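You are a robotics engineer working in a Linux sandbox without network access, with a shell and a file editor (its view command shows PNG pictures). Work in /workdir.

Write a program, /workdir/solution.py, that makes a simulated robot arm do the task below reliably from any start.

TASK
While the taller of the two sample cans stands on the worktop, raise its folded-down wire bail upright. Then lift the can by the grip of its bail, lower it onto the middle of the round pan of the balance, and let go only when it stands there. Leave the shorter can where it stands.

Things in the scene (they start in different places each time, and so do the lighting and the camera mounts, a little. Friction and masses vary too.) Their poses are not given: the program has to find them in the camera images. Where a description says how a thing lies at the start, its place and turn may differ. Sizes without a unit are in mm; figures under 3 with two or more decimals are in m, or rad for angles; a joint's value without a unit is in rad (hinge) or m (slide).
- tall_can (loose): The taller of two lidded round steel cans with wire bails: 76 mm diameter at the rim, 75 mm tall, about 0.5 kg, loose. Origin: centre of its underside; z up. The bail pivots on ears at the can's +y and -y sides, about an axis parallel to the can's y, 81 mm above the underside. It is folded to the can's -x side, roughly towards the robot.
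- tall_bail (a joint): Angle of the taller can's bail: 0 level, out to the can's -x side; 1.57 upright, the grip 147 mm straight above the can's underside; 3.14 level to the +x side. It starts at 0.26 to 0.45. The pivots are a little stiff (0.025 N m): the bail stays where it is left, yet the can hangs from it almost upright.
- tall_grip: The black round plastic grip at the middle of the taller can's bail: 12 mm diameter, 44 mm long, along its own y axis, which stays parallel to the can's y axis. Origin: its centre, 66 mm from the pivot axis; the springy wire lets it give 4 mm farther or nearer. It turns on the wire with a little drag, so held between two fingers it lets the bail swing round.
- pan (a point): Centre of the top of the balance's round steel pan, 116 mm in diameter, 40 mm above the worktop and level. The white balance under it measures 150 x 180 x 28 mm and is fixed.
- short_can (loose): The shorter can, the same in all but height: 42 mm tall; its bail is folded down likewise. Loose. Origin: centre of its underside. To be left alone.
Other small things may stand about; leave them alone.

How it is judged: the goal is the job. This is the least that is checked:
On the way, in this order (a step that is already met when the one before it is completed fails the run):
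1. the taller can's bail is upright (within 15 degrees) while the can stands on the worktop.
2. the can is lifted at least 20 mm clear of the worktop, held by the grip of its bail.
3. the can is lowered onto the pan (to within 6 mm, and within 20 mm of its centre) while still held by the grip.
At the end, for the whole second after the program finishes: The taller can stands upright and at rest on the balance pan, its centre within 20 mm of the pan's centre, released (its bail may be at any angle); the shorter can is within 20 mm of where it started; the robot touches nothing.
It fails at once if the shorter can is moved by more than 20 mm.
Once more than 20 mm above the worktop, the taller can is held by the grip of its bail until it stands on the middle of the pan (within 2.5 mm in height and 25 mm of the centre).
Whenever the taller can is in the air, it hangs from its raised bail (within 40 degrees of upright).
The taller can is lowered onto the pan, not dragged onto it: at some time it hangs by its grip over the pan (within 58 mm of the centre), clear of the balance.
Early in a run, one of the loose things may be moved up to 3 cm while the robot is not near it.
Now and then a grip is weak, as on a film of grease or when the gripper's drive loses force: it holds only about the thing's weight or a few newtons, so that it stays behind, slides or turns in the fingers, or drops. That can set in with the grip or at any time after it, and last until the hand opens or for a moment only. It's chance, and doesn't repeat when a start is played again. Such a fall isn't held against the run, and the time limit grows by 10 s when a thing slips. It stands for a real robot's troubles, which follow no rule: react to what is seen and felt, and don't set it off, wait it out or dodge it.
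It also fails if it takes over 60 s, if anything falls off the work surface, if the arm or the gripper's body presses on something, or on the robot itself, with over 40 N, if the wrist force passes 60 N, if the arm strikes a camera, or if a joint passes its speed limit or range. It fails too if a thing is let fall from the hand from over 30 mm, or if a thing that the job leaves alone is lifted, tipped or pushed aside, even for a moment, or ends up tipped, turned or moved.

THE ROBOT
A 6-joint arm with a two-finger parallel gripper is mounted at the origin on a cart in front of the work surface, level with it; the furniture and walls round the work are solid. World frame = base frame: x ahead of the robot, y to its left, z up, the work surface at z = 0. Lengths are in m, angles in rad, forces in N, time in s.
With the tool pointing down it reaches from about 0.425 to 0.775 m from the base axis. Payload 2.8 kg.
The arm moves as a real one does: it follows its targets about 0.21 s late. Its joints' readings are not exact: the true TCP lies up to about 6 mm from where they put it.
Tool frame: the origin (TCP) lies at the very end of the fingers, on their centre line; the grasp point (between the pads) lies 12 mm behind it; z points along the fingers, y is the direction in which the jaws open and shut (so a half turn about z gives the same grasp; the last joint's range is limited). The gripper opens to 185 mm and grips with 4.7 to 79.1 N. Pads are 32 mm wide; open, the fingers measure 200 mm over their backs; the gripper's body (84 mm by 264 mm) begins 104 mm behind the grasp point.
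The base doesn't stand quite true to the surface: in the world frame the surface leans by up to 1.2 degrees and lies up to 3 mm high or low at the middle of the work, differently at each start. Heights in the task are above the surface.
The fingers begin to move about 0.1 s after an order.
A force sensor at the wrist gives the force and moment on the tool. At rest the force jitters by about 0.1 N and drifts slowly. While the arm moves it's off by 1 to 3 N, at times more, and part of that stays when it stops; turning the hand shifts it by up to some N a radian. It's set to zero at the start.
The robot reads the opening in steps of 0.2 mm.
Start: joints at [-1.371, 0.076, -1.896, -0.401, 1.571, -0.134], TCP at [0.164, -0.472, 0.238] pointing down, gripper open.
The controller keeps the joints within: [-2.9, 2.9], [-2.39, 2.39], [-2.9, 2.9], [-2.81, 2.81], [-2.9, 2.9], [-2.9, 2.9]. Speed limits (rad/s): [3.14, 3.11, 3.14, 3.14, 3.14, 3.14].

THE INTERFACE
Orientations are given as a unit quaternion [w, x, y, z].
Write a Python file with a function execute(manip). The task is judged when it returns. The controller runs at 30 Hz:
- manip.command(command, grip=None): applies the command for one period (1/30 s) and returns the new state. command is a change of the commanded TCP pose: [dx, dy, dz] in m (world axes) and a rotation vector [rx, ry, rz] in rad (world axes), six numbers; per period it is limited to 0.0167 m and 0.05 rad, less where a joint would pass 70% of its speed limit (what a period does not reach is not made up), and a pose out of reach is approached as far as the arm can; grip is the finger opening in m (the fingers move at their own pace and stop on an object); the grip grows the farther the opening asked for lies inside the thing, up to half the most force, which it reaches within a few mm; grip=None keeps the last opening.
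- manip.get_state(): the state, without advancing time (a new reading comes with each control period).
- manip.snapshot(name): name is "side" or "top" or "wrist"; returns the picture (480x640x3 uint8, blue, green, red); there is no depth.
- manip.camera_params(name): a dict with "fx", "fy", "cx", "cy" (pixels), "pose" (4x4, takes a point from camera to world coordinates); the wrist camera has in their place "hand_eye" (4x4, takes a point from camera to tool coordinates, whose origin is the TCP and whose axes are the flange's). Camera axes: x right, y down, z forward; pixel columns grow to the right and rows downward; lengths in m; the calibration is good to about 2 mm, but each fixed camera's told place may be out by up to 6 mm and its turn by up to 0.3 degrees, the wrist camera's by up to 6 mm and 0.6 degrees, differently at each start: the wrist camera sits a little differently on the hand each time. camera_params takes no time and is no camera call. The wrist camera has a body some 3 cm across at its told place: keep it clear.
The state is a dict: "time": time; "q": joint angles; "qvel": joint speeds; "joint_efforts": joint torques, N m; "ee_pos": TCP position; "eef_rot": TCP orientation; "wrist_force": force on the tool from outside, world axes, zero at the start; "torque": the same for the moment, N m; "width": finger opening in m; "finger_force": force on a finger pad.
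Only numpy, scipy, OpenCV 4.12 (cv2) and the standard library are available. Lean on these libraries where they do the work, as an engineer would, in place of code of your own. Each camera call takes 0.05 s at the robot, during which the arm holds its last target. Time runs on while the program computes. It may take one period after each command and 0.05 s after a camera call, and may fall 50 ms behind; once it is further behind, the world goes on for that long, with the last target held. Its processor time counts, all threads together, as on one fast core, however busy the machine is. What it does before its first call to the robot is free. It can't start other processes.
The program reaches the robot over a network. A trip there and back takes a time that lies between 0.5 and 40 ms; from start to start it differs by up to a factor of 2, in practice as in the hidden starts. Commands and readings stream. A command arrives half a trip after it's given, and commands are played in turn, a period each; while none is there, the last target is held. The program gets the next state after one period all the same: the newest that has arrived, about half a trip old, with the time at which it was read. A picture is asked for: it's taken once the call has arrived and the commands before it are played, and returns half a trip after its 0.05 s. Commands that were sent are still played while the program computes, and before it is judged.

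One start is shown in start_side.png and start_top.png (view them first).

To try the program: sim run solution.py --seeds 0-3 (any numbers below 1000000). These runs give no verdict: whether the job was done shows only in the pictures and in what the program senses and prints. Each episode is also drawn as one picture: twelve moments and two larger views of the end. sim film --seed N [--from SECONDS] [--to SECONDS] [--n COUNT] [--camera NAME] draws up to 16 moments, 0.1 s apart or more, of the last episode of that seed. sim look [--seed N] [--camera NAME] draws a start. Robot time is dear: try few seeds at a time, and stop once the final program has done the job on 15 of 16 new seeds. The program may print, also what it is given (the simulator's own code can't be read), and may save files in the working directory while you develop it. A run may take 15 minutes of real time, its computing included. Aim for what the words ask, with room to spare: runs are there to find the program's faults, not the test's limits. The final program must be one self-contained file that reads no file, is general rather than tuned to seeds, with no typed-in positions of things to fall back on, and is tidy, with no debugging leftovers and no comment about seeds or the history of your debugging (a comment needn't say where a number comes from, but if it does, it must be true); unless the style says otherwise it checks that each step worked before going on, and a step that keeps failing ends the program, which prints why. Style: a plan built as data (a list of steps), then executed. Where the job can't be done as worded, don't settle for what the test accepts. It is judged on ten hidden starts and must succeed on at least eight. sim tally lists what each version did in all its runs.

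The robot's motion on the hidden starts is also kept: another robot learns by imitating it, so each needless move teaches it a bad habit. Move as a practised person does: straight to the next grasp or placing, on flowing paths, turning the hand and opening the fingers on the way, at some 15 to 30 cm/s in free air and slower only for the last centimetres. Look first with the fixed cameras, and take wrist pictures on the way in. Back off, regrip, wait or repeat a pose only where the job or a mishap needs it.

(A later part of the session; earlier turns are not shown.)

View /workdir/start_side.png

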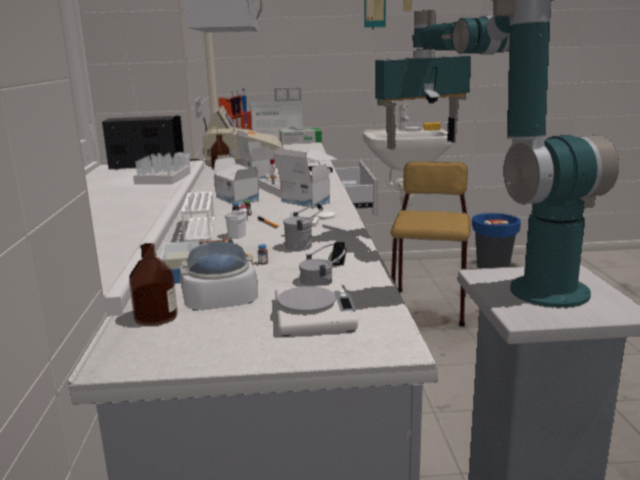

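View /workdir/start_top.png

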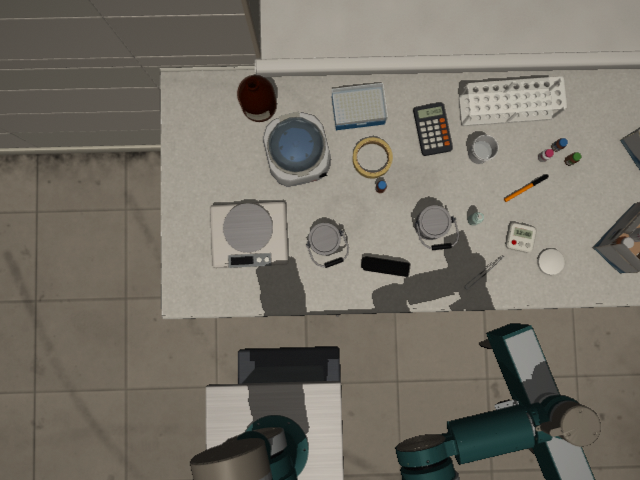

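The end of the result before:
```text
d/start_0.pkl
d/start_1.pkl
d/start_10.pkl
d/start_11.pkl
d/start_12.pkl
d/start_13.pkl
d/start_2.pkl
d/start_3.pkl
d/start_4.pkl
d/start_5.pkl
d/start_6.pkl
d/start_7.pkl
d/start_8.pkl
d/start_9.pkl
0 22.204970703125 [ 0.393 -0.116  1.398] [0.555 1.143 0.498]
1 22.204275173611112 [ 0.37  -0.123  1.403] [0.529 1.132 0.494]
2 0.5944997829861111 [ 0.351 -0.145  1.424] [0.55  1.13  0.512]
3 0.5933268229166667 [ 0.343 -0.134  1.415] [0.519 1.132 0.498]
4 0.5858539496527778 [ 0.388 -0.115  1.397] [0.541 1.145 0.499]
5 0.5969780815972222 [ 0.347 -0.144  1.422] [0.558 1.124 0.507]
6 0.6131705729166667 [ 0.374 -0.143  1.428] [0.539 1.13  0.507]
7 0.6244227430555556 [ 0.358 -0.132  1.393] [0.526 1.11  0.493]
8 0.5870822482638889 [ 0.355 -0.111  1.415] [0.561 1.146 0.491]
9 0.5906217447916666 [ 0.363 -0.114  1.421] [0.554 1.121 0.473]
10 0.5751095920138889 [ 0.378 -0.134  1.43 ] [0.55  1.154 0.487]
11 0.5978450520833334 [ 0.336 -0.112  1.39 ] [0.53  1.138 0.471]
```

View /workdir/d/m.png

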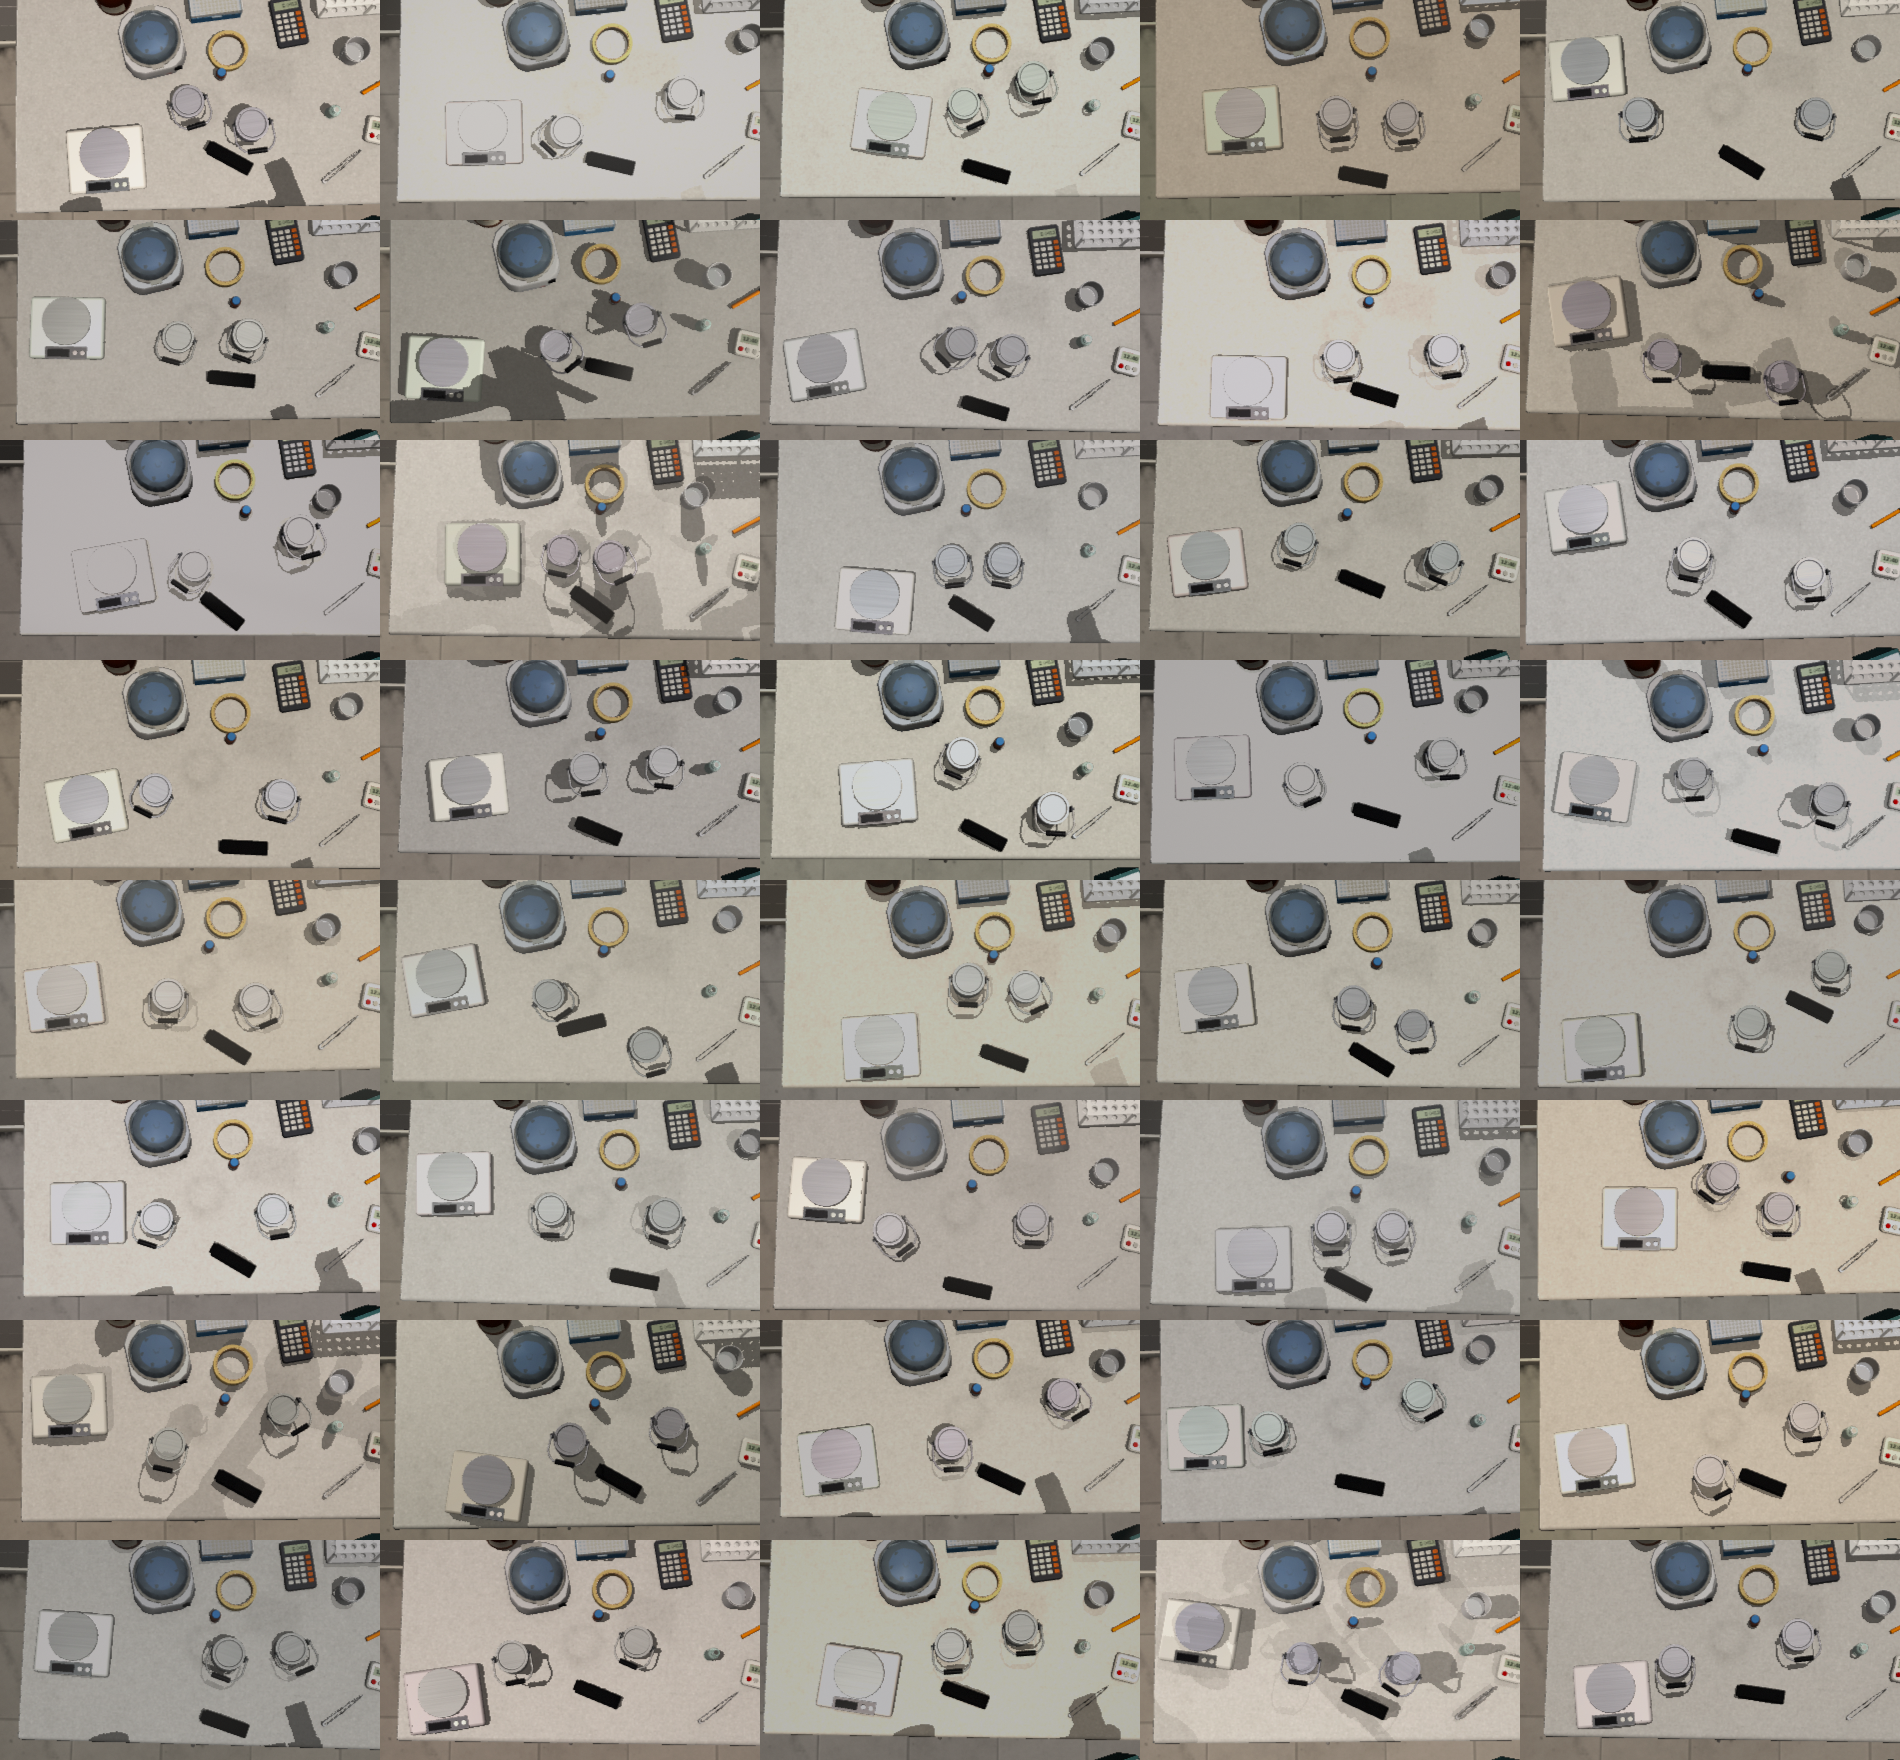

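```bash
cd /workdir; mv d/start_0.pkl d/t; mv d/start_1.pkl d/start_0.pkl; mv d/t d/start_1.pkl
cat > v0.py <<'E'
import numpy as np, cv2, pickle, time
from scipy import ndimage
class View:
    def __init__(s,img,p,pose):
        s.img=img; s.K=np.array([[p['fx'],0,p['cx']],[0,p['fy'],p['cy']],[0,0,1.]]); s.pose=np.array(pose)
        s.P=s.K@np.linalg.inv(s.pose)[:3]
    def project(s,X):
        h=X@s.P[:,:3].T+s.P[:,3]; return h[...,:2]/h[...,2:]
    def plan(s,origin,shape,res):
        A=np.array([[res,0,origin[0]],[0,res,origin[1]],[0,0,origin[2]],[0,0,1]])
        return cv2.warpPerspective(s.img,s.P@A,shape,flags=cv2.INTER_LINEAR|cv2.WARP_INVERSE_MAP,borderMode=cv2.BORDER_REPLICATE)
def orient(im):
    f=np.log(im.astype(np.float32)+10)
    gx=cv2.Sobel(f,-1,1,0,scale=1/8); gy=cv2.Sobel(f,-1,0,1,scale=1/8)
    one=np.ones((1,3),np.float32)/3
    xx,yy,xy=[cv2.GaussianBlur(cv2.transform(a,one),(0,0),0.8) for a in (gx*gx,gy*gy,gx*gy)]
    n=xx+yy+0.012**2
    return (xx-yy)/n,2*xy/n
def ring(o,r):
    n=int(r+3); y,x=np.mgrid[-n:n+1,-n:n+1].astype(np.float32)
    w=np.exp(-0.5*((np.hypot(x,y)-r)/0.7)**2); w/=w.sum(); a=2*np.arctan2(y,x)
    return cv2.filter2D(o[0],-1,w*np.cos(a))+cv2.filter2D(o[1],-1,w*np.sin(a))
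def peaks(s,n,r):
    s=s.copy();out=[]
    for _ in range(n):
        _,v,_,p=cv2.minMaxLoc(s); out.append((p,round(v,2))); cv2.circle(s,p,r,-1,-1)
    return out
if __name__=='__main__':
  d0=pickle.load(open('d/start_0.pkl','rb'))
  for i in range(60):
    d=pickle.load(open(f'd/start_{i}.pkl','rb')) if i<14 else dict(d0,top=cv2.imread(f'd/look_top_{i}.png'))
    v=View(d['top'],d['top_p'],d['top_p']['pose'])
    t=time.time();res=.002;org=np.array([.3,-.6,.05])
    im=v.plan(org,(270,600),res);o=orient(im)
    f=lambda L:' '.join(f'({org[0]+p[0]*res:.3f},{org[1]+p[1]*res:.3f}){s:.2f}' for p,s in L)
    print(i,'pan',f(peaks(ring(o,29),2,15)),'| can',f(peaks((ring(o,16.5)+ring(o,19))/2,4,15)),round(time.time()-t,3))
E
python3 v0.py
```

```text
0 pan (0.722,-0.070)0.88 (0.512,0.146)0.77 | can (0.676,-0.248)0.86 (0.530,-0.044)0.85 (0.558,-0.336)0.79 (0.680,-0.514)0.70 0.325
1 pan (0.712,-0.062)0.89 (0.486,0.118)0.84 | can (0.666,-0.238)0.89 (0.406,-0.320)0.85 (0.474,-0.052)0.81 (0.668,-0.486)0.58 0.281
2 pan (0.722,-0.068)0.87 (0.434,0.016)0.81 | can (0.676,-0.246)0.89 (0.480,-0.430)0.81 (0.452,-0.154)0.77 (0.642,-0.502)0.67 0.276
3 pan (0.716,-0.074)0.89 (0.416,0.130)0.81 | can (0.670,-0.252)0.85 (0.380,-0.322)0.83 (0.500,-0.178)0.76 (0.704,-0.532)0.64 0.276
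4 pan (0.710,-0.068)0.89 (0.680,-0.062)0.68 | can (0.664,-0.244)0.90 (0.476,-0.298)0.85 (0.488,-0.144)0.82 (0.694,-0.546)0.74 0.274
5 pan (0.716,-0.070)0.90 (0.686,-0.072)0.69 | can (0.668,-0.246)0.88 (0.536,-0.126)0.85 (0.402,-0.404)0.81 (0.692,-0.478)0.69 0.283
6 pan (0.718,-0.070)0.85 (0.688,-0.068)0.65 | can (0.672,-0.248)0.90 (0.556,-0.344)0.85 (0.498,-0.044)0.84 (0.664,-0.470)0.69 0.293
7 pan (0.720,-0.068)0.87 (0.500,0.102)0.78 | can (0.672,-0.246)0.87 (0.512,-0.098)0.82 (0.476,-0.454)0.81 (0.690,-0.512)0.74 0.304
8 pan (0.718,-0.070)0.89 (0.688,-0.072)0.72 | can (0.670,-0.246)0.88 (0.466,-0.102)0.87 (0.536,-0.366)0.82 (0.652,-0.488)0.74 0.306
9 pan (0.724,-0.066)0.90 (0.464,0.022)0.74 | can (0.678,-0.244)0.89 (0.484,-0.246)0.86 (0.564,-0.354)0.79 (0.656,-0.492)0.66 0.314
10 pan (0.716,-0.068)0.88 (0.510,0.036)0.84 | can (0.670,-0.242)0.88 (0.478,-0.284)0.85 (0.512,-0.134)0.81 (0.698,-0.490)0.65 0.281
11 pan (0.708,-0.070)0.87 (0.494,0.020)0.79 | can (0.662,-0.246)0.86 (0.418,-0.226)0.77 (0.364,-0.320)0.74 (0.630,-0.488)0.53 0.292
12 pan (0.718,-0.064)0.88 (0.542,0.134)0.70 | can (0.670,-0.242)0.86 (0.548,-0.100)0.86 (0.510,-0.428)0.85 (0.636,-0.510)0.68 0.285
13 pan (0.720,-0.068)0.86 (0.456,0.126)0.84 | can (0.674,-0.244)0.88 (0.538,-0.310)0.87 (0.532,-0.098)0.80 (0.696,-0.510)0.60 0.278
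14 pan (0.712,-0.048)0.88 (0.432,0.056)0.84 | can (0.672,-0.226)0.88 (0.502,-0.280)0.86 (0.556,-0.134)0.81 (0.672,-0.508)0.63 0.302
15 pan (0.732,-0.058)0.85 (0.702,-0.060)0.65 | can (0.686,-0.236)0.89 (0.484,-0.130)0.87 (0.572,-0.400)0.79 (0.702,-0.556)0.64 0.312
16 pan (0.732,-0.060)0.90 (0.702,-0.058)0.67 | can (0.688,-0.236)0.89 (0.544,-0.172)0.81 (0.608,-0.330)0.78 (0.672,-0.488)0.67 0.305
17 pan (0.744,-0.052)0.85 (0.530,0.068)0.78 | can (0.700,-0.232)0.87 (0.524,-0.154)0.87 (0.516,-0.306)0.82 (0.726,-0.490)0.65 0.28
18 pan (0.724,-0.064)0.91 (0.648,0.150)0.86 | can (0.680,-0.238)0.87 (0.524,0.020)0.84 (0.524,-0.382)0.82 (0.678,-0.504)0.71 0.287
19 pan (0.720,-0.044)0.90 (0.554,0.146)0.84 | can (0.680,-0.220)0.88 (0.522,-0.272)0.86 (0.514,-0.110)0.77 (0.664,-0.492)0.67 0.286
20 pan (0.458,0.150)0.89 (0.726,-0.038)0.87 | can (0.686,-0.212)0.86 (0.494,-0.108)0.68 (0.558,-0.304)0.68 (0.812,0.050)0.51 0.291
21 pan (0.708,-0.046)0.90 (0.468,0.156)0.79 | can (0.660,-0.220)0.88 (0.504,-0.164)0.86 (0.488,-0.280)0.79 (0.460,-0.546)0.60 0.304
22 pan (0.708,-0.062)0.90 (0.678,-0.056)0.71 | can (0.660,-0.236)0.90 (0.488,-0.400)0.79 (0.474,-0.164)0.74 (0.662,-0.538)0.71 0.326
23 pan (0.734,-0.042)0.87 (0.592,0.148)0.79 | can (0.684,-0.216)0.84 (0.474,-0.032)0.69 (0.424,-0.308)0.69 (0.484,-0.546)0.60 0.332
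24 pan (0.744,-0.064)0.85 (0.714,-0.066)0.67 | can (0.696,-0.244)0.87 (0.492,-0.148)0.80 (0.576,-0.392)0.79 (0.652,-0.458)0.71 0.294
25 pan (0.734,-0.046)0.88 (0.542,0.062)0.78 | can (0.686,-0.220)0.81 (0.514,-0.230)0.74 (0.530,-0.122)0.74 (0.492,-0.548)0.55 0.305
26 pan (0.720,-0.048)0.90 (0.428,0.034)0.78 | can (0.510,-0.262)0.88 (0.674,-0.224)0.86 (0.660,-0.472)0.80 (0.508,-0.144)0.79 0.29
27 pan (0.740,-0.044)0.89 (0.518,0.148)0.81 | can (0.690,-0.218)0.88 (0.556,-0.066)0.79 (0.518,-0.400)0.76 (0.668,-0.492)0.61 0.28
28 pan (0.730,-0.028)0.89 (0.628,0.156)0.71 | can (0.522,-0.102)0.88 (0.688,-0.208)0.87 (0.478,-0.366)0.79 (0.666,-0.474)0.67 0.279
29 pan (0.710,-0.058)0.90 (0.464,0.104)0.79 | can (0.664,-0.232)0.88 (0.476,-0.346)0.81 (0.484,-0.062)0.81 (0.684,-0.508)0.65 0.288
30 pan (0.738,-0.066)0.90 (0.506,0.100)0.80 | can (0.690,-0.240)0.86 (0.534,-0.176)0.76 (0.554,-0.356)0.70 (0.492,-0.566)0.61 0.28
31 pan (0.730,-0.046)0.91 (0.700,-0.042)0.71 | can (0.572,-0.168)0.87 (0.684,-0.220)0.85 (0.446,-0.374)0.82 (0.634,-0.438)0.65 0.287
32 pan (0.722,-0.042)0.88 (0.692,-0.040)0.67 | can (0.676,-0.218)0.86 (0.510,-0.074)0.82 (0.572,-0.400)0.78 (0.700,-0.472)0.71 0.283
33 pan (0.702,-0.066)0.89 (0.508,0.128)0.77 | can (0.660,-0.244)0.88 (0.468,-0.414)0.78 (0.526,-0.102)0.71 (0.632,-0.502)0.60 0.273
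34 pan (0.742,-0.044)0.86 (0.532,0.158)0.72 | can (0.702,-0.226)0.87 (0.520,-0.090)0.87 (0.510,-0.290)0.81 (0.678,-0.458)0.65 0.277
35 pan (0.724,-0.050)0.87 (0.572,0.162)0.79 | can (0.678,-0.228)0.88 (0.408,-0.314)0.88 (0.522,-0.096)0.85 (0.700,-0.508)0.70 0.279
36 pan (0.712,-0.066)0.89 (0.682,-0.064)0.66 | can (0.668,-0.244)0.87 (0.556,-0.184)0.86 (0.538,-0.312)0.77 (0.666,-0.516)0.66 0.275
37 pan (0.716,-0.064)0.89 (0.532,0.132)0.80 | can (0.668,-0.238)0.89 (0.504,-0.196)0.88 (0.452,-0.328)0.81 (0.668,-0.496)0.77 0.272
38 pan (0.716,-0.062)0.87 (0.412,0.114)0.77 | can (0.668,-0.242)0.89 (0.456,-0.236)0.88 (0.588,-0.420)0.84 (0.698,-0.512)0.79 0.275
39 pan (0.740,-0.062)0.89 (0.540,0.100)0.70 | can (0.514,-0.066)0.87 (0.696,-0.240)0.87 (0.534,-0.330)0.84 (0.696,-0.554)0.77 0.275
40 pan (0.724,-0.078)0.89 (0.612,0.134)0.74 | can (0.520,-0.360)0.89 (0.672,-0.256)0.88 (0.536,-0.098)0.83 (0.688,-0.558)0.69 0.273
41 pan (0.706,-0.052)0.83 (0.596,0.146)0.80 | can (0.486,-0.004)0.87 (0.660,-0.230)0.86 (0.508,-0.328)0.79 (0.620,-0.498)0.63 0.273
42 pan (0.710,-0.054)0.87 (0.436,0.038)0.72 | can (0.660,-0.230)0.90 (0.492,-0.142)0.84 (0.494,-0.282)0.83 (0.646,-0.524)0.68 0.274
43 pan (0.736,-0.050)0.89 (0.528,0.024)0.80 | can (0.694,-0.228)0.88 (0.608,-0.168)0.86 (0.538,-0.296)0.84 (0.688,-0.474)0.74 0.273
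44 pan (0.726,-0.062)0.89 (0.606,0.144)0.74 | can (0.684,-0.238)0.84 (0.498,-0.092)0.76 (0.580,-0.352)0.70 (0.642,-0.488)0.61 0.27
45 pan (0.712,-0.046)0.88 (0.420,0.050)0.85 | can (0.668,-0.222)0.86 (0.510,-0.142)0.77 (0.548,-0.368)0.76 (0.476,-0.562)0.63 0.271
46 pan (0.744,-0.062)0.88 (0.474,0.122)0.73 | can (0.700,-0.240)0.90 (0.504,-0.140)0.90 (0.616,-0.398)0.81 (0.690,-0.498)0.69 0.27
47 pan (0.738,-0.058)0.86 (0.530,0.154)0.71 | can (0.536,0.000)0.89 (0.696,-0.238)0.86 (0.614,-0.346)0.82 (0.724,-0.490)0.72 0.273
48 pan (0.708,-0.052)0.90 (0.482,0.132)0.76 | can (0.668,-0.228)0.87 (0.436,-0.140)0.78 (0.562,-0.358)0.77 (0.674,-0.500)0.60 0.273
49 pan (0.722,-0.074)0.88 (0.564,0.130)0.83 | can (0.672,-0.246)0.88 (0.526,-0.226)0.87 (0.538,-0.370)0.81 (0.674,-0.506)0.71 0.273
50 pan (0.720,-0.064)0.90 (0.430,0.154)0.75 | can (0.674,-0.240)0.89 (0.516,-0.010)0.80 (0.548,-0.298)0.80 (0.660,-0.530)0.73 0.275
51 pan (0.742,-0.038)0.88 (0.480,0.074)0.71 | can (0.690,-0.214)0.87 (0.586,-0.302)0.87 (0.542,-0.144)0.82 (0.664,-0.486)0.81 0.279
52 pan (0.722,-0.046)0.89 (0.584,0.164)0.82 | can (0.678,-0.222)0.80 (0.512,-0.076)0.67 (0.490,-0.556)0.65 (0.492,-0.314)0.64 0.275
53 pan (0.732,-0.076)0.90 (0.442,0.088)0.79 | can (0.684,-0.252)0.88 (0.504,-0.060)0.87 (0.566,-0.342)0.80 (0.630,-0.526)0.64 0.274
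54 pan (0.720,-0.050)0.89 (0.458,0.112)0.68 | can (0.676,-0.226)0.89 (0.556,-0.174)0.86 (0.484,-0.360)0.78 (0.630,-0.488)0.66 0.273
55 pan (0.730,-0.032)0.89 (0.546,0.080)0.72 | can (0.494,-0.226)0.87 (0.684,-0.210)0.85 (0.566,-0.088)0.85 (0.714,-0.464)0.66 0.285
56 pan (0.718,-0.038)0.90 (0.458,0.114)0.79 | can (0.678,-0.212)0.85 (0.538,-0.348)0.76 (0.516,-0.116)0.75 (0.500,-0.550)0.64 0.274
57 pan (0.710,-0.070)0.90 (0.530,0.120)0.79 | can (0.664,-0.246)0.88 (0.484,-0.346)0.83 (0.488,-0.214)0.82 (0.664,-0.502)0.73 0.271
58 pan (0.734,-0.032)0.86 (0.498,0.052)0.84 | can (0.688,-0.206)0.88 (0.476,-0.248)0.81 (0.490,-0.110)0.79 (0.492,-0.536)0.58 0.27
59 pan (0.708,-0.034)0.90 (0.678,-0.030)0.69 | can (0.666,-0.210)0.90 (0.408,-0.338)0.84 (0.534,-0.094)0.81 (0.650,-0.436)0.74 0.314
```

```bash
cd /workdir; cat > probe2.py <<'E'
import numpy as np, pickle, time
from scipy.spatial.transform import Rotation as R
def execute(manip):
    log=[];pics=[]
    s=manip.get_state(); cmd=np.array(s['ee_pos']); q=s['eef_rot']; rot=R.from_quat([*q[1:],q[0]])
    def snap(n='wrist'):
        a=manip.get_state(); im=manip.snapshot(n); pics.append((n,im,manip.camera_params(n),a,manip.get_state()))
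    def move(p,yaw,T,grip=None,every=0):
        nonlocal cmd,rot
        p0=cmd.copy(); r1=R.from_euler('z',yaw)*R.from_euler('x',np.pi); dr=(r1*rot.inv()).as_rotvec(); n=int(T*30); u0=0
        pol=lambda p:np.array([np.hypot(p[0],p[1]),np.arctan2(p[1],p[0]),p[2]])
        for i in range(1,n+1):
            t=i/n;u=t*t*(3-2*t); a=pol(p0)+(pol(p)-pol(p0))*u; pn=np.array([a[0]*np.cos(a[1]),a[0]*np.sin(a[1]),a[2]])
            s=manip.command(np.r_[pn-cmd,dr*(u-u0)],grip); cmd=pn;u0=u; log.append((cmd.copy(),s))
            if every and i%every==0 and t>.4: snap()
        rot=r1
    snap('top');snap('side');snap()
    g=np.array([0.465,-0.046,0.105])
    move(g+[0,0,.10],-np.pi/2,2.2,0.05,8); move(cmd,-np.pi/2,.6); snap()
    move(g+[0,0,.04],-np.pi/2,.6); move(cmd,-np.pi/2,.6); snap(); snap('side'); snap('top')
    move(cmd,-np.pi/2,.7,0.012); snap()
    move(np.array([.512,.146,.24]),-np.pi/2,1.5); move(cmd,-np.pi/2,.6); snap()
    pickle.dump((log,pics),open('/workdir/d/p2.pkl','wb'))
E
sim run probe2.py --seeds 0; python3 -c "
import pickle,cv2,numpy as np
np.set_printoptions(precision=4,suppress=True,linewidth=200)
log,pics=pickle.load(open('d/p2.pkl','rb'))
for c,s in log[::3]: print(round(s['time'],3),c,s['ee_pos']-c,s['wrist_force'].round(2),s['width'],s['q'].round(2))
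for p in pics: print(p[0],p[3]['time'],p[4]['time'])
ims=[p[1] for p in pics[3:]]; ims+=[ims[0]*0]*(12-len(ims))
cv2.imwrite('d/m.png',np.vstack([np.hstack(ims[i:i+3]) for i in range(0,12,3)]))
"
```

View /workdir/d/m.png

```text
seed 0: ran (9.25 s)
  peaks (forces smoothed over 0.04 s; joint_speed as a share of its limit): {'wrist_N': 1.76, 'joint_speed': 0.3}
seed 0 drawn, picture: /workdir/pics/film_15_0.png
1 run
0.267 [ 0.1641 -0.4718  0.2377] [-0.0004 -0.0001  0.    ] [-0.02 -0.08 -0.02] 0.18456 [-1.37  0.08 -1.9  -0.4   1.57 -0.13]
0.367 [ 0.1693 -0.4696  0.2374] [-0.0056 -0.0023  0.0003] [-0.04 -0.14 -0.14] 0.18456 [-1.37  0.08 -1.9  -0.4   1.57 -0.13]
0.467 [ 0.1801 -0.4648  0.2367] [-0.0158 -0.0069  0.001 ] [-0.85 -0.31  0.01] 0.17304 [-1.37  0.08 -1.9  -0.4   1.57 -0.13]
0.567 [ 0.1958 -0.4574  0.2357] [-0.0269 -0.0128  0.0024] [-0.87  0.12 -0.92] 0.15504 [-1.36  0.08 -1.9  -0.4   1.57 -0.12]
0.667 [ 0.2154 -0.4471  0.2344] [-0.0367 -0.0202  0.0047] [-0.89  0.12  0.39] 0.13632 [-1.34  0.07 -1.9  -0.4   1.57 -0.09]
0.767 [ 0.2382 -0.4337  0.2329] [-0.0451 -0.0281  0.0068] [-2.08 -0.95  1.39] 0.1176 [-1.31  0.07 -1.9  -0.41  1.57 -0.05]
0.867 [ 0.263  -0.417   0.2311] [-0.052  -0.0355  0.0073] [-0.78 -1.07 -0.7 ] 0.09864 [-1.27  0.07 -1.91 -0.41  1.57  0.  ]
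0.967 [ 0.289  -0.3971  0.2292] [-0.0568 -0.0432  0.0077] [-1.45 -1.37 -0.9 ] 0.07992 [-1.22  0.07 -1.91 -0.42  1.57  0.06]
1.067 [ 0.3152 -0.3741  0.2272] [-0.0592 -0.0511  0.0081] [-0.3   0.97 -0.01] 0.061200000000000004 [-1.16  0.07 -1.92 -0.42  1.57  0.14]
1.167 [ 0.3407 -0.348   0.225 ] [-0.0594 -0.0586  0.0085] [ 0.79 -0.82 -0.84] 0.05136 [-1.1   0.06 -1.93 -0.43  1.57  0.22]
1.267 [ 0.3647 -0.3195  0.2228] [-0.0574 -0.0655  0.0087] [-0.04 -0.34 -0.19] 0.05016 [-1.03  0.06 -1.94 -0.44  1.57  0.31]
1.442 [ 0.3866 -0.289   0.2206] [-0.0367 -0.0525  0.0073] [ 2.41  0.11 -0.48] 0.04992 [-0.91  0.06 -1.96 -0.45  1.57  0.46]
1.542 [ 0.4059 -0.2572  0.2184] [-0.0392 -0.064   0.008 ] [ 0.06  0.14 -0.05] 0.04992 [-0.86  0.05 -1.97 -0.46  1.57  0.53]
1.642 [ 0.4222 -0.2248  0.2162] [-0.0383 -0.073   0.0085] [ 1.21 -0.9   1.9 ] 0.04992 [-0.8   0.05 -1.98 -0.47  1.57  0.61]
1.825 [ 0.4355 -0.1929  0.2142] [-0.0228 -0.0567  0.0071] [1.48 0.61 0.01] 0.04992 [-0.68  0.05 -2.   -0.48  1.57  0.76]
1.925 [ 0.4458 -0.1621  0.2122] [-0.0224 -0.0664  0.0078] [ 2.17 -0.76  0.11] 0.04992 [-0.63  0.05 -2.01 -0.49  1.57  0.82]
2.108 [ 0.4534 -0.1334  0.2104] [-0.0106 -0.0468  0.0064] [1.97 1.2  0.24] 0.04992 [-0.53  0.04 -2.02 -0.5   1.57  0.96]
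2.208 [ 0.4585 -0.1076  0.2088] [-0.0093 -0.0515  0.0066] [-0.04 -0.67  0.07] 0.04992 [-0.48  0.04 -2.03 -0.51  1.57  1.02]
2.308 [ 0.4618 -0.0854  0.2074] [-0.0072 -0.0539  0.0069] [1.27 0.01 1.1 ] 0.04992 [-0.44  0.04 -2.04 -0.51  1.57  1.07]
2.492 [ 0.4637 -0.0676  0.2063] [-0.0015 -0.0332  0.0055] [ 0.95  0.89 -0.61] 0.04992 [-0.36  0.04 -2.05 -0.52  1.57  1.18]
2.592 [ 0.4646 -0.0547  0.2055] [-0.0004 -0.0319  0.0054] [ 0.96 -0.75  0.08] 0.04992 [-0.33  0.04 -2.06 -0.52  1.57  1.22]
2.692 [ 0.4649 -0.0474  0.2051] [ 0.0007 -0.026   0.0051] [ 1.33 -0.38 -0.21] 0.04992 [-0.3   0.03 -2.06 -0.53  1.57  1.25]
2.875 [ 0.465 -0.046  0.205] [ 0.0016 -0.0089  0.0035] [ 1.95 -0.26 -0.08] 0.04992 [-0.26  0.03 -2.07 -0.53  1.57  1.3 ]
2.975 [ 0.465 -0.046  0.205] [ 0.001  -0.0044  0.0022] [ 1.77 -0.39 -0.04] 0.04992 [-0.25  0.03 -2.07 -0.54  1.57  1.32]
3.075 [ 0.465 -0.046  0.205] [ 0.0006 -0.0023  0.0015] [ 1.89 -0.19  0.  ] 0.04992 [-0.25  0.03 -2.07 -0.54  1.57  1.32]
3.175 [ 0.465 -0.046  0.205] [ 0.0004 -0.0014  0.0012] [ 1.7  -0.68 -0.32] 0.04992 [-0.24  0.03 -2.07 -0.54  1.57  1.33]
3.275 [ 0.465 -0.046  0.205] [ 0.0003 -0.001   0.001 ] [ 1.79 -0.59 -0.08] 0.04992 [-0.24  0.03 -2.07 -0.54  1.57  1.33]
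3.375 [ 0.465 -0.046  0.205] [ 0.0002 -0.0008  0.0009] [ 1.63 -0.81 -0.09] 0.04992 [-0.24  0.03 -2.07 -0.54  1.57  1.33]
3.558 [ 0.465  -0.046   0.2045] [ 0.0001 -0.0006  0.0014] [ 1.64 -0.71  0.03] 0.04992 [-0.24  0.03 -2.08 -0.54  1.57  1.33]
3.658 [ 0.465  -0.046   0.1974] [ 0.0002 -0.0006  0.0084] [ 1.62 -0.75 -0.15] 0.04992 [-0.24  0.03 -2.08 -0.54  1.57  1.33]
3.758 [ 0.465  -0.046   0.1848] [ 0.0008 -0.0007  0.0209] [ 1.65 -0.65  0.85] 0.04992 [-0.24  0.03 -2.08 -0.55  1.57  1.33]
3.858 [ 0.465 -0.046  0.17 ] [ 0.0014 -0.0008  0.0311] [ 1.88 -0.6   1.07] 0.04992 [-0.24  0.04 -2.09 -0.57  1.57  1.33]
3.958 [ 0.465  -0.046   0.1563] [ 0.0013 -0.0008  0.0341] [ 1.51 -0.11  0.21] 0.04992 [-0.24  0.06 -2.12 -0.61  1.57  1.33]
4.058 [ 0.465  -0.046   0.1471] [ 0.0011 -0.0007  0.0303] [ 1.88 -0.9   0.92] 0.04992 [-0.24  0.08 -2.15 -0.67  1.57  1.33]
4.158 [ 0.465 -0.046  0.145] [ 0.0006 -0.0006  0.0194] [ 1.86 -2.12 -0.75] 0.04992 [-0.24  0.11 -2.17 -0.72  1.57  1.33]
4.258 [ 0.465 -0.046  0.145] [-0.0002 -0.0004  0.0096] [ 1.94 -1.17 -0.33] 0.04992 [-0.24  0.13 -2.19 -0.76  1.57  1.33]
4.358 [ 0.465 -0.046  0.145] [-0.0002 -0.0004  0.0048] [ 1.5  -0.56 -0.86] 0.04992 [-0.24  0.14 -2.2  -0.78  1.57  1.33]
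4.458 [ 0.465 -0.046  0.145] [ 0.0003 -0.0005  0.0031] [ 1.86 -0.46 -0.26] 0.04992 [-0.24  0.15 -2.21 -0.79  1.57  1.33]
4.558 [ 0.465 -0.046  0.145] [ 0.0004 -0.0005  0.0023] [ 1.88 -0.31 -0.1 ] 0.04992 [-0.24  0.15 -2.21 -0.79  1.57  1.33]
4.658 [ 0.465 -0.046  0.145] [ 0.0004 -0.0005  0.0017] [ 1.68 -0.72  0.11] 0.04992 [-0.24  0.15 -2.21 -0.79  1.57  1.33]
5.0 [ 0.465 -0.046  0.145] [ 0.0002 -0.0005  0.0009] [ 1.6  -0.55  0.09] 0.04992 [-0.24  0.15 -2.21 -0.79  1.57  1.33]
5.1 [ 0.465 -0.046  0.145] [ 0.0001 -0.0005  0.0009] [ 1.59 -0.62 -0.08] 0.04992 [-0.24  0.15 -2.21 -0.79  1.57  1.33]
5.2 [ 0.465 -0.046  0.145] [ 0.0001 -0.0005  0.0008] [ 1.53 -0.63 -0.18] 0.038400000000000004 [-0.24  0.15 -2.21 -0.79  1.57  1.33]
5.3 [ 0.465 -0.046  0.145] [ 0.0001 -0.0005  0.0008] [ 1.73 -0.53 -0.13] 0.0204 [-0.24  0.15 -2.21 -0.79  1.57  1.33]
5.4 [ 0.465 -0.046  0.145] [ 0.0001 -0.0005  0.0008] [ 1.51 -0.47 -0.09] 0.012960000000000001 [-0.24  0.15 -2.21 -0.79  1.57  1.33]
5.5 [ 0.465 -0.046  0.145] [ 0.0001 -0.0005  0.0008] [ 1.47 -0.62 -0.14] 0.012240000000000001 [-0.24  0.15 -2.21 -0.79  1.57  1.33]
5.6 [ 0.465 -0.046  0.145] [ 0.0001 -0.0005  0.0008] [ 1.48 -0.8  -0.05] 0.012 [-0.24  0.15 -2.21 -0.79  1.57  1.33]
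5.783 [ 0.4651 -0.0458  0.1451] [-0.     -0.0007  0.0006] [ 1.6  -0.66  0.03] 0.012 [-0.24  0.15 -2.21 -0.79  1.57  1.33]
5.883 [ 0.4668 -0.0422  0.1471] [-0.0017 -0.0042 -0.0013] [ 1.6  -0.64  0.09] 0.012 [-0.24  0.15 -2.21 -0.79  1.57  1.33]
5.983 [ 0.4702 -0.0349  0.1512] [-0.005  -0.0107 -0.0054] [ 1.71 -0.93  0.29] 0.012 [-0.24  0.15 -2.21 -0.79  1.57  1.33]
6.083 [ 0.4749 -0.0243  0.157 ] [-0.0099 -0.0177 -0.0115] [ 1.08 -0.54 -0.98] 0.012 [-0.23  0.15 -2.21 -0.79  1.57  1.34]
6.183 [ 0.4803 -0.0108  0.1642] [-0.0124 -0.0249 -0.0161] [ 1.16 -1.28  0.05] 0.012 [-0.22  0.15 -2.19 -0.77  1.57  1.35]
6.283 [0.4861 0.005  0.1725] [-0.0131 -0.0316 -0.0185] [ 0.46 -1.3  -0.15] 0.012 [-0.2   0.15 -2.17 -0.74  1.57  1.38]
6.383 [0.4918 0.0227 0.1815] [-0.013  -0.0371 -0.0198] [ 1.52 -1.37 -0.05] 0.012 [-0.17  0.15 -2.14 -0.71  1.57  1.4 ]
6.483 [0.497  0.0415 0.1909] [-0.0126 -0.0414 -0.0213] [ 0.73 -1.45 -0.24] 0.012 [-0.14  0.14 -2.11 -0.68  1.57  1.43]
6.583 [0.5016 0.0609 0.2004] [-0.0116 -0.0442 -0.0223] [ 0.89 -1.66 -0.35] 0.012 [-0.1   0.14 -2.07 -0.64  1.57  1.47]
6.683 [0.5052 0.0801 0.2096] [-0.0099 -0.0454 -0.0225] [ 3.29 -1.08  0.51] 0.012 [-0.06  0.14 -2.03 -0.6   1.57  1.51]
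6.783 [0.508  0.0983 0.2181] [-0.0079 -0.0449 -0.0214] [ 1.4  -1.23 -0.46] 0.012 [-0.03  0.14 -1.99 -0.56  1.57  1.54]
6.883 [0.5099 0.1147 0.2257] [-0.0057 -0.0424 -0.0188] [ 2.5  -0.62  1.41] 0.012 [ 0.01  0.14 -1.95 -0.52  1.57  1.58]
6.983 [0.5111 0.1285 0.2321] [-0.0036 -0.038  -0.0151] [ 2.03 -0.35  0.87] 0.012 [ 0.05  0.14 -1.91 -0.48  1.57  1.62]
7.083 [0.5117 0.1388 0.2367] [-0.002  -0.0316 -0.0116] [ 1.98 -0.19  0.61] 0.012 [ 0.08  0.15 -1.87 -0.45  1.57  1.65]
7.183 [0.512  0.1448 0.2395] [-0.001  -0.0232 -0.0077] [1.28 0.38 0.97] 0.012 [ 0.11  0.15 -1.84 -0.42  1.57  1.68]
7.283 [0.512 0.146 0.24 ] [-0.0003 -0.0133 -0.0036] [ 1.89 -0.1   0.07] 0.012 [ 0.13  0.15 -1.82 -0.4   1.57  1.7 ]
7.383 [0.512 0.146 0.24 ] [ 0.0001 -0.0063 -0.001 ] [1.71 0.   0.46] 0.012 [ 0.14  0.16 -1.8  -0.39  1.57  1.71]
7.483 [0.512 0.146 0.24 ] [ 0.     -0.003  -0.0001] [ 1.83 -0.14 -0.03] 0.012 [ 0.15  0.16 -1.79 -0.38  1.57  1.72]
7.583 [0.512 0.146 0.24 ] [-0.     -0.0018  0.0003] [ 2.06 -0.45 -0.09] 0.012 [ 0.15  0.16 -1.79 -0.38  1.57  1.72]
7.683 [0.512 0.146 0.24 ] [ 0.     -0.0013  0.0005] [ 1.61 -0.56  0.05] 0.012 [ 0.15  0.16 -1.79 -0.38  1.57  1.72]
7.783 [0.512 0.146 0.24 ] [ 0.0001 -0.001   0.0006] [ 1.94 -0.41 -0.3 ] 0.012 [ 0.15  0.16 -1.79 -0.38  1.57  1.72]
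top 0.0 0.0667
side 0.0667 0.15
wrist 0.15 0.2333
wrist 1.3 1.375
wrist 1.6417 1.725
wrist 1.9917 2.075
wrist 2.3417 2.425
wrist 2.6917 2.775
wrist 3.4417 3.525
wrist 4.725 4.8083
side 4.8083 4.8917
top 4.8917 4.9667
wrist 5.6667 5.75
wrist 7.85 7.9333
```

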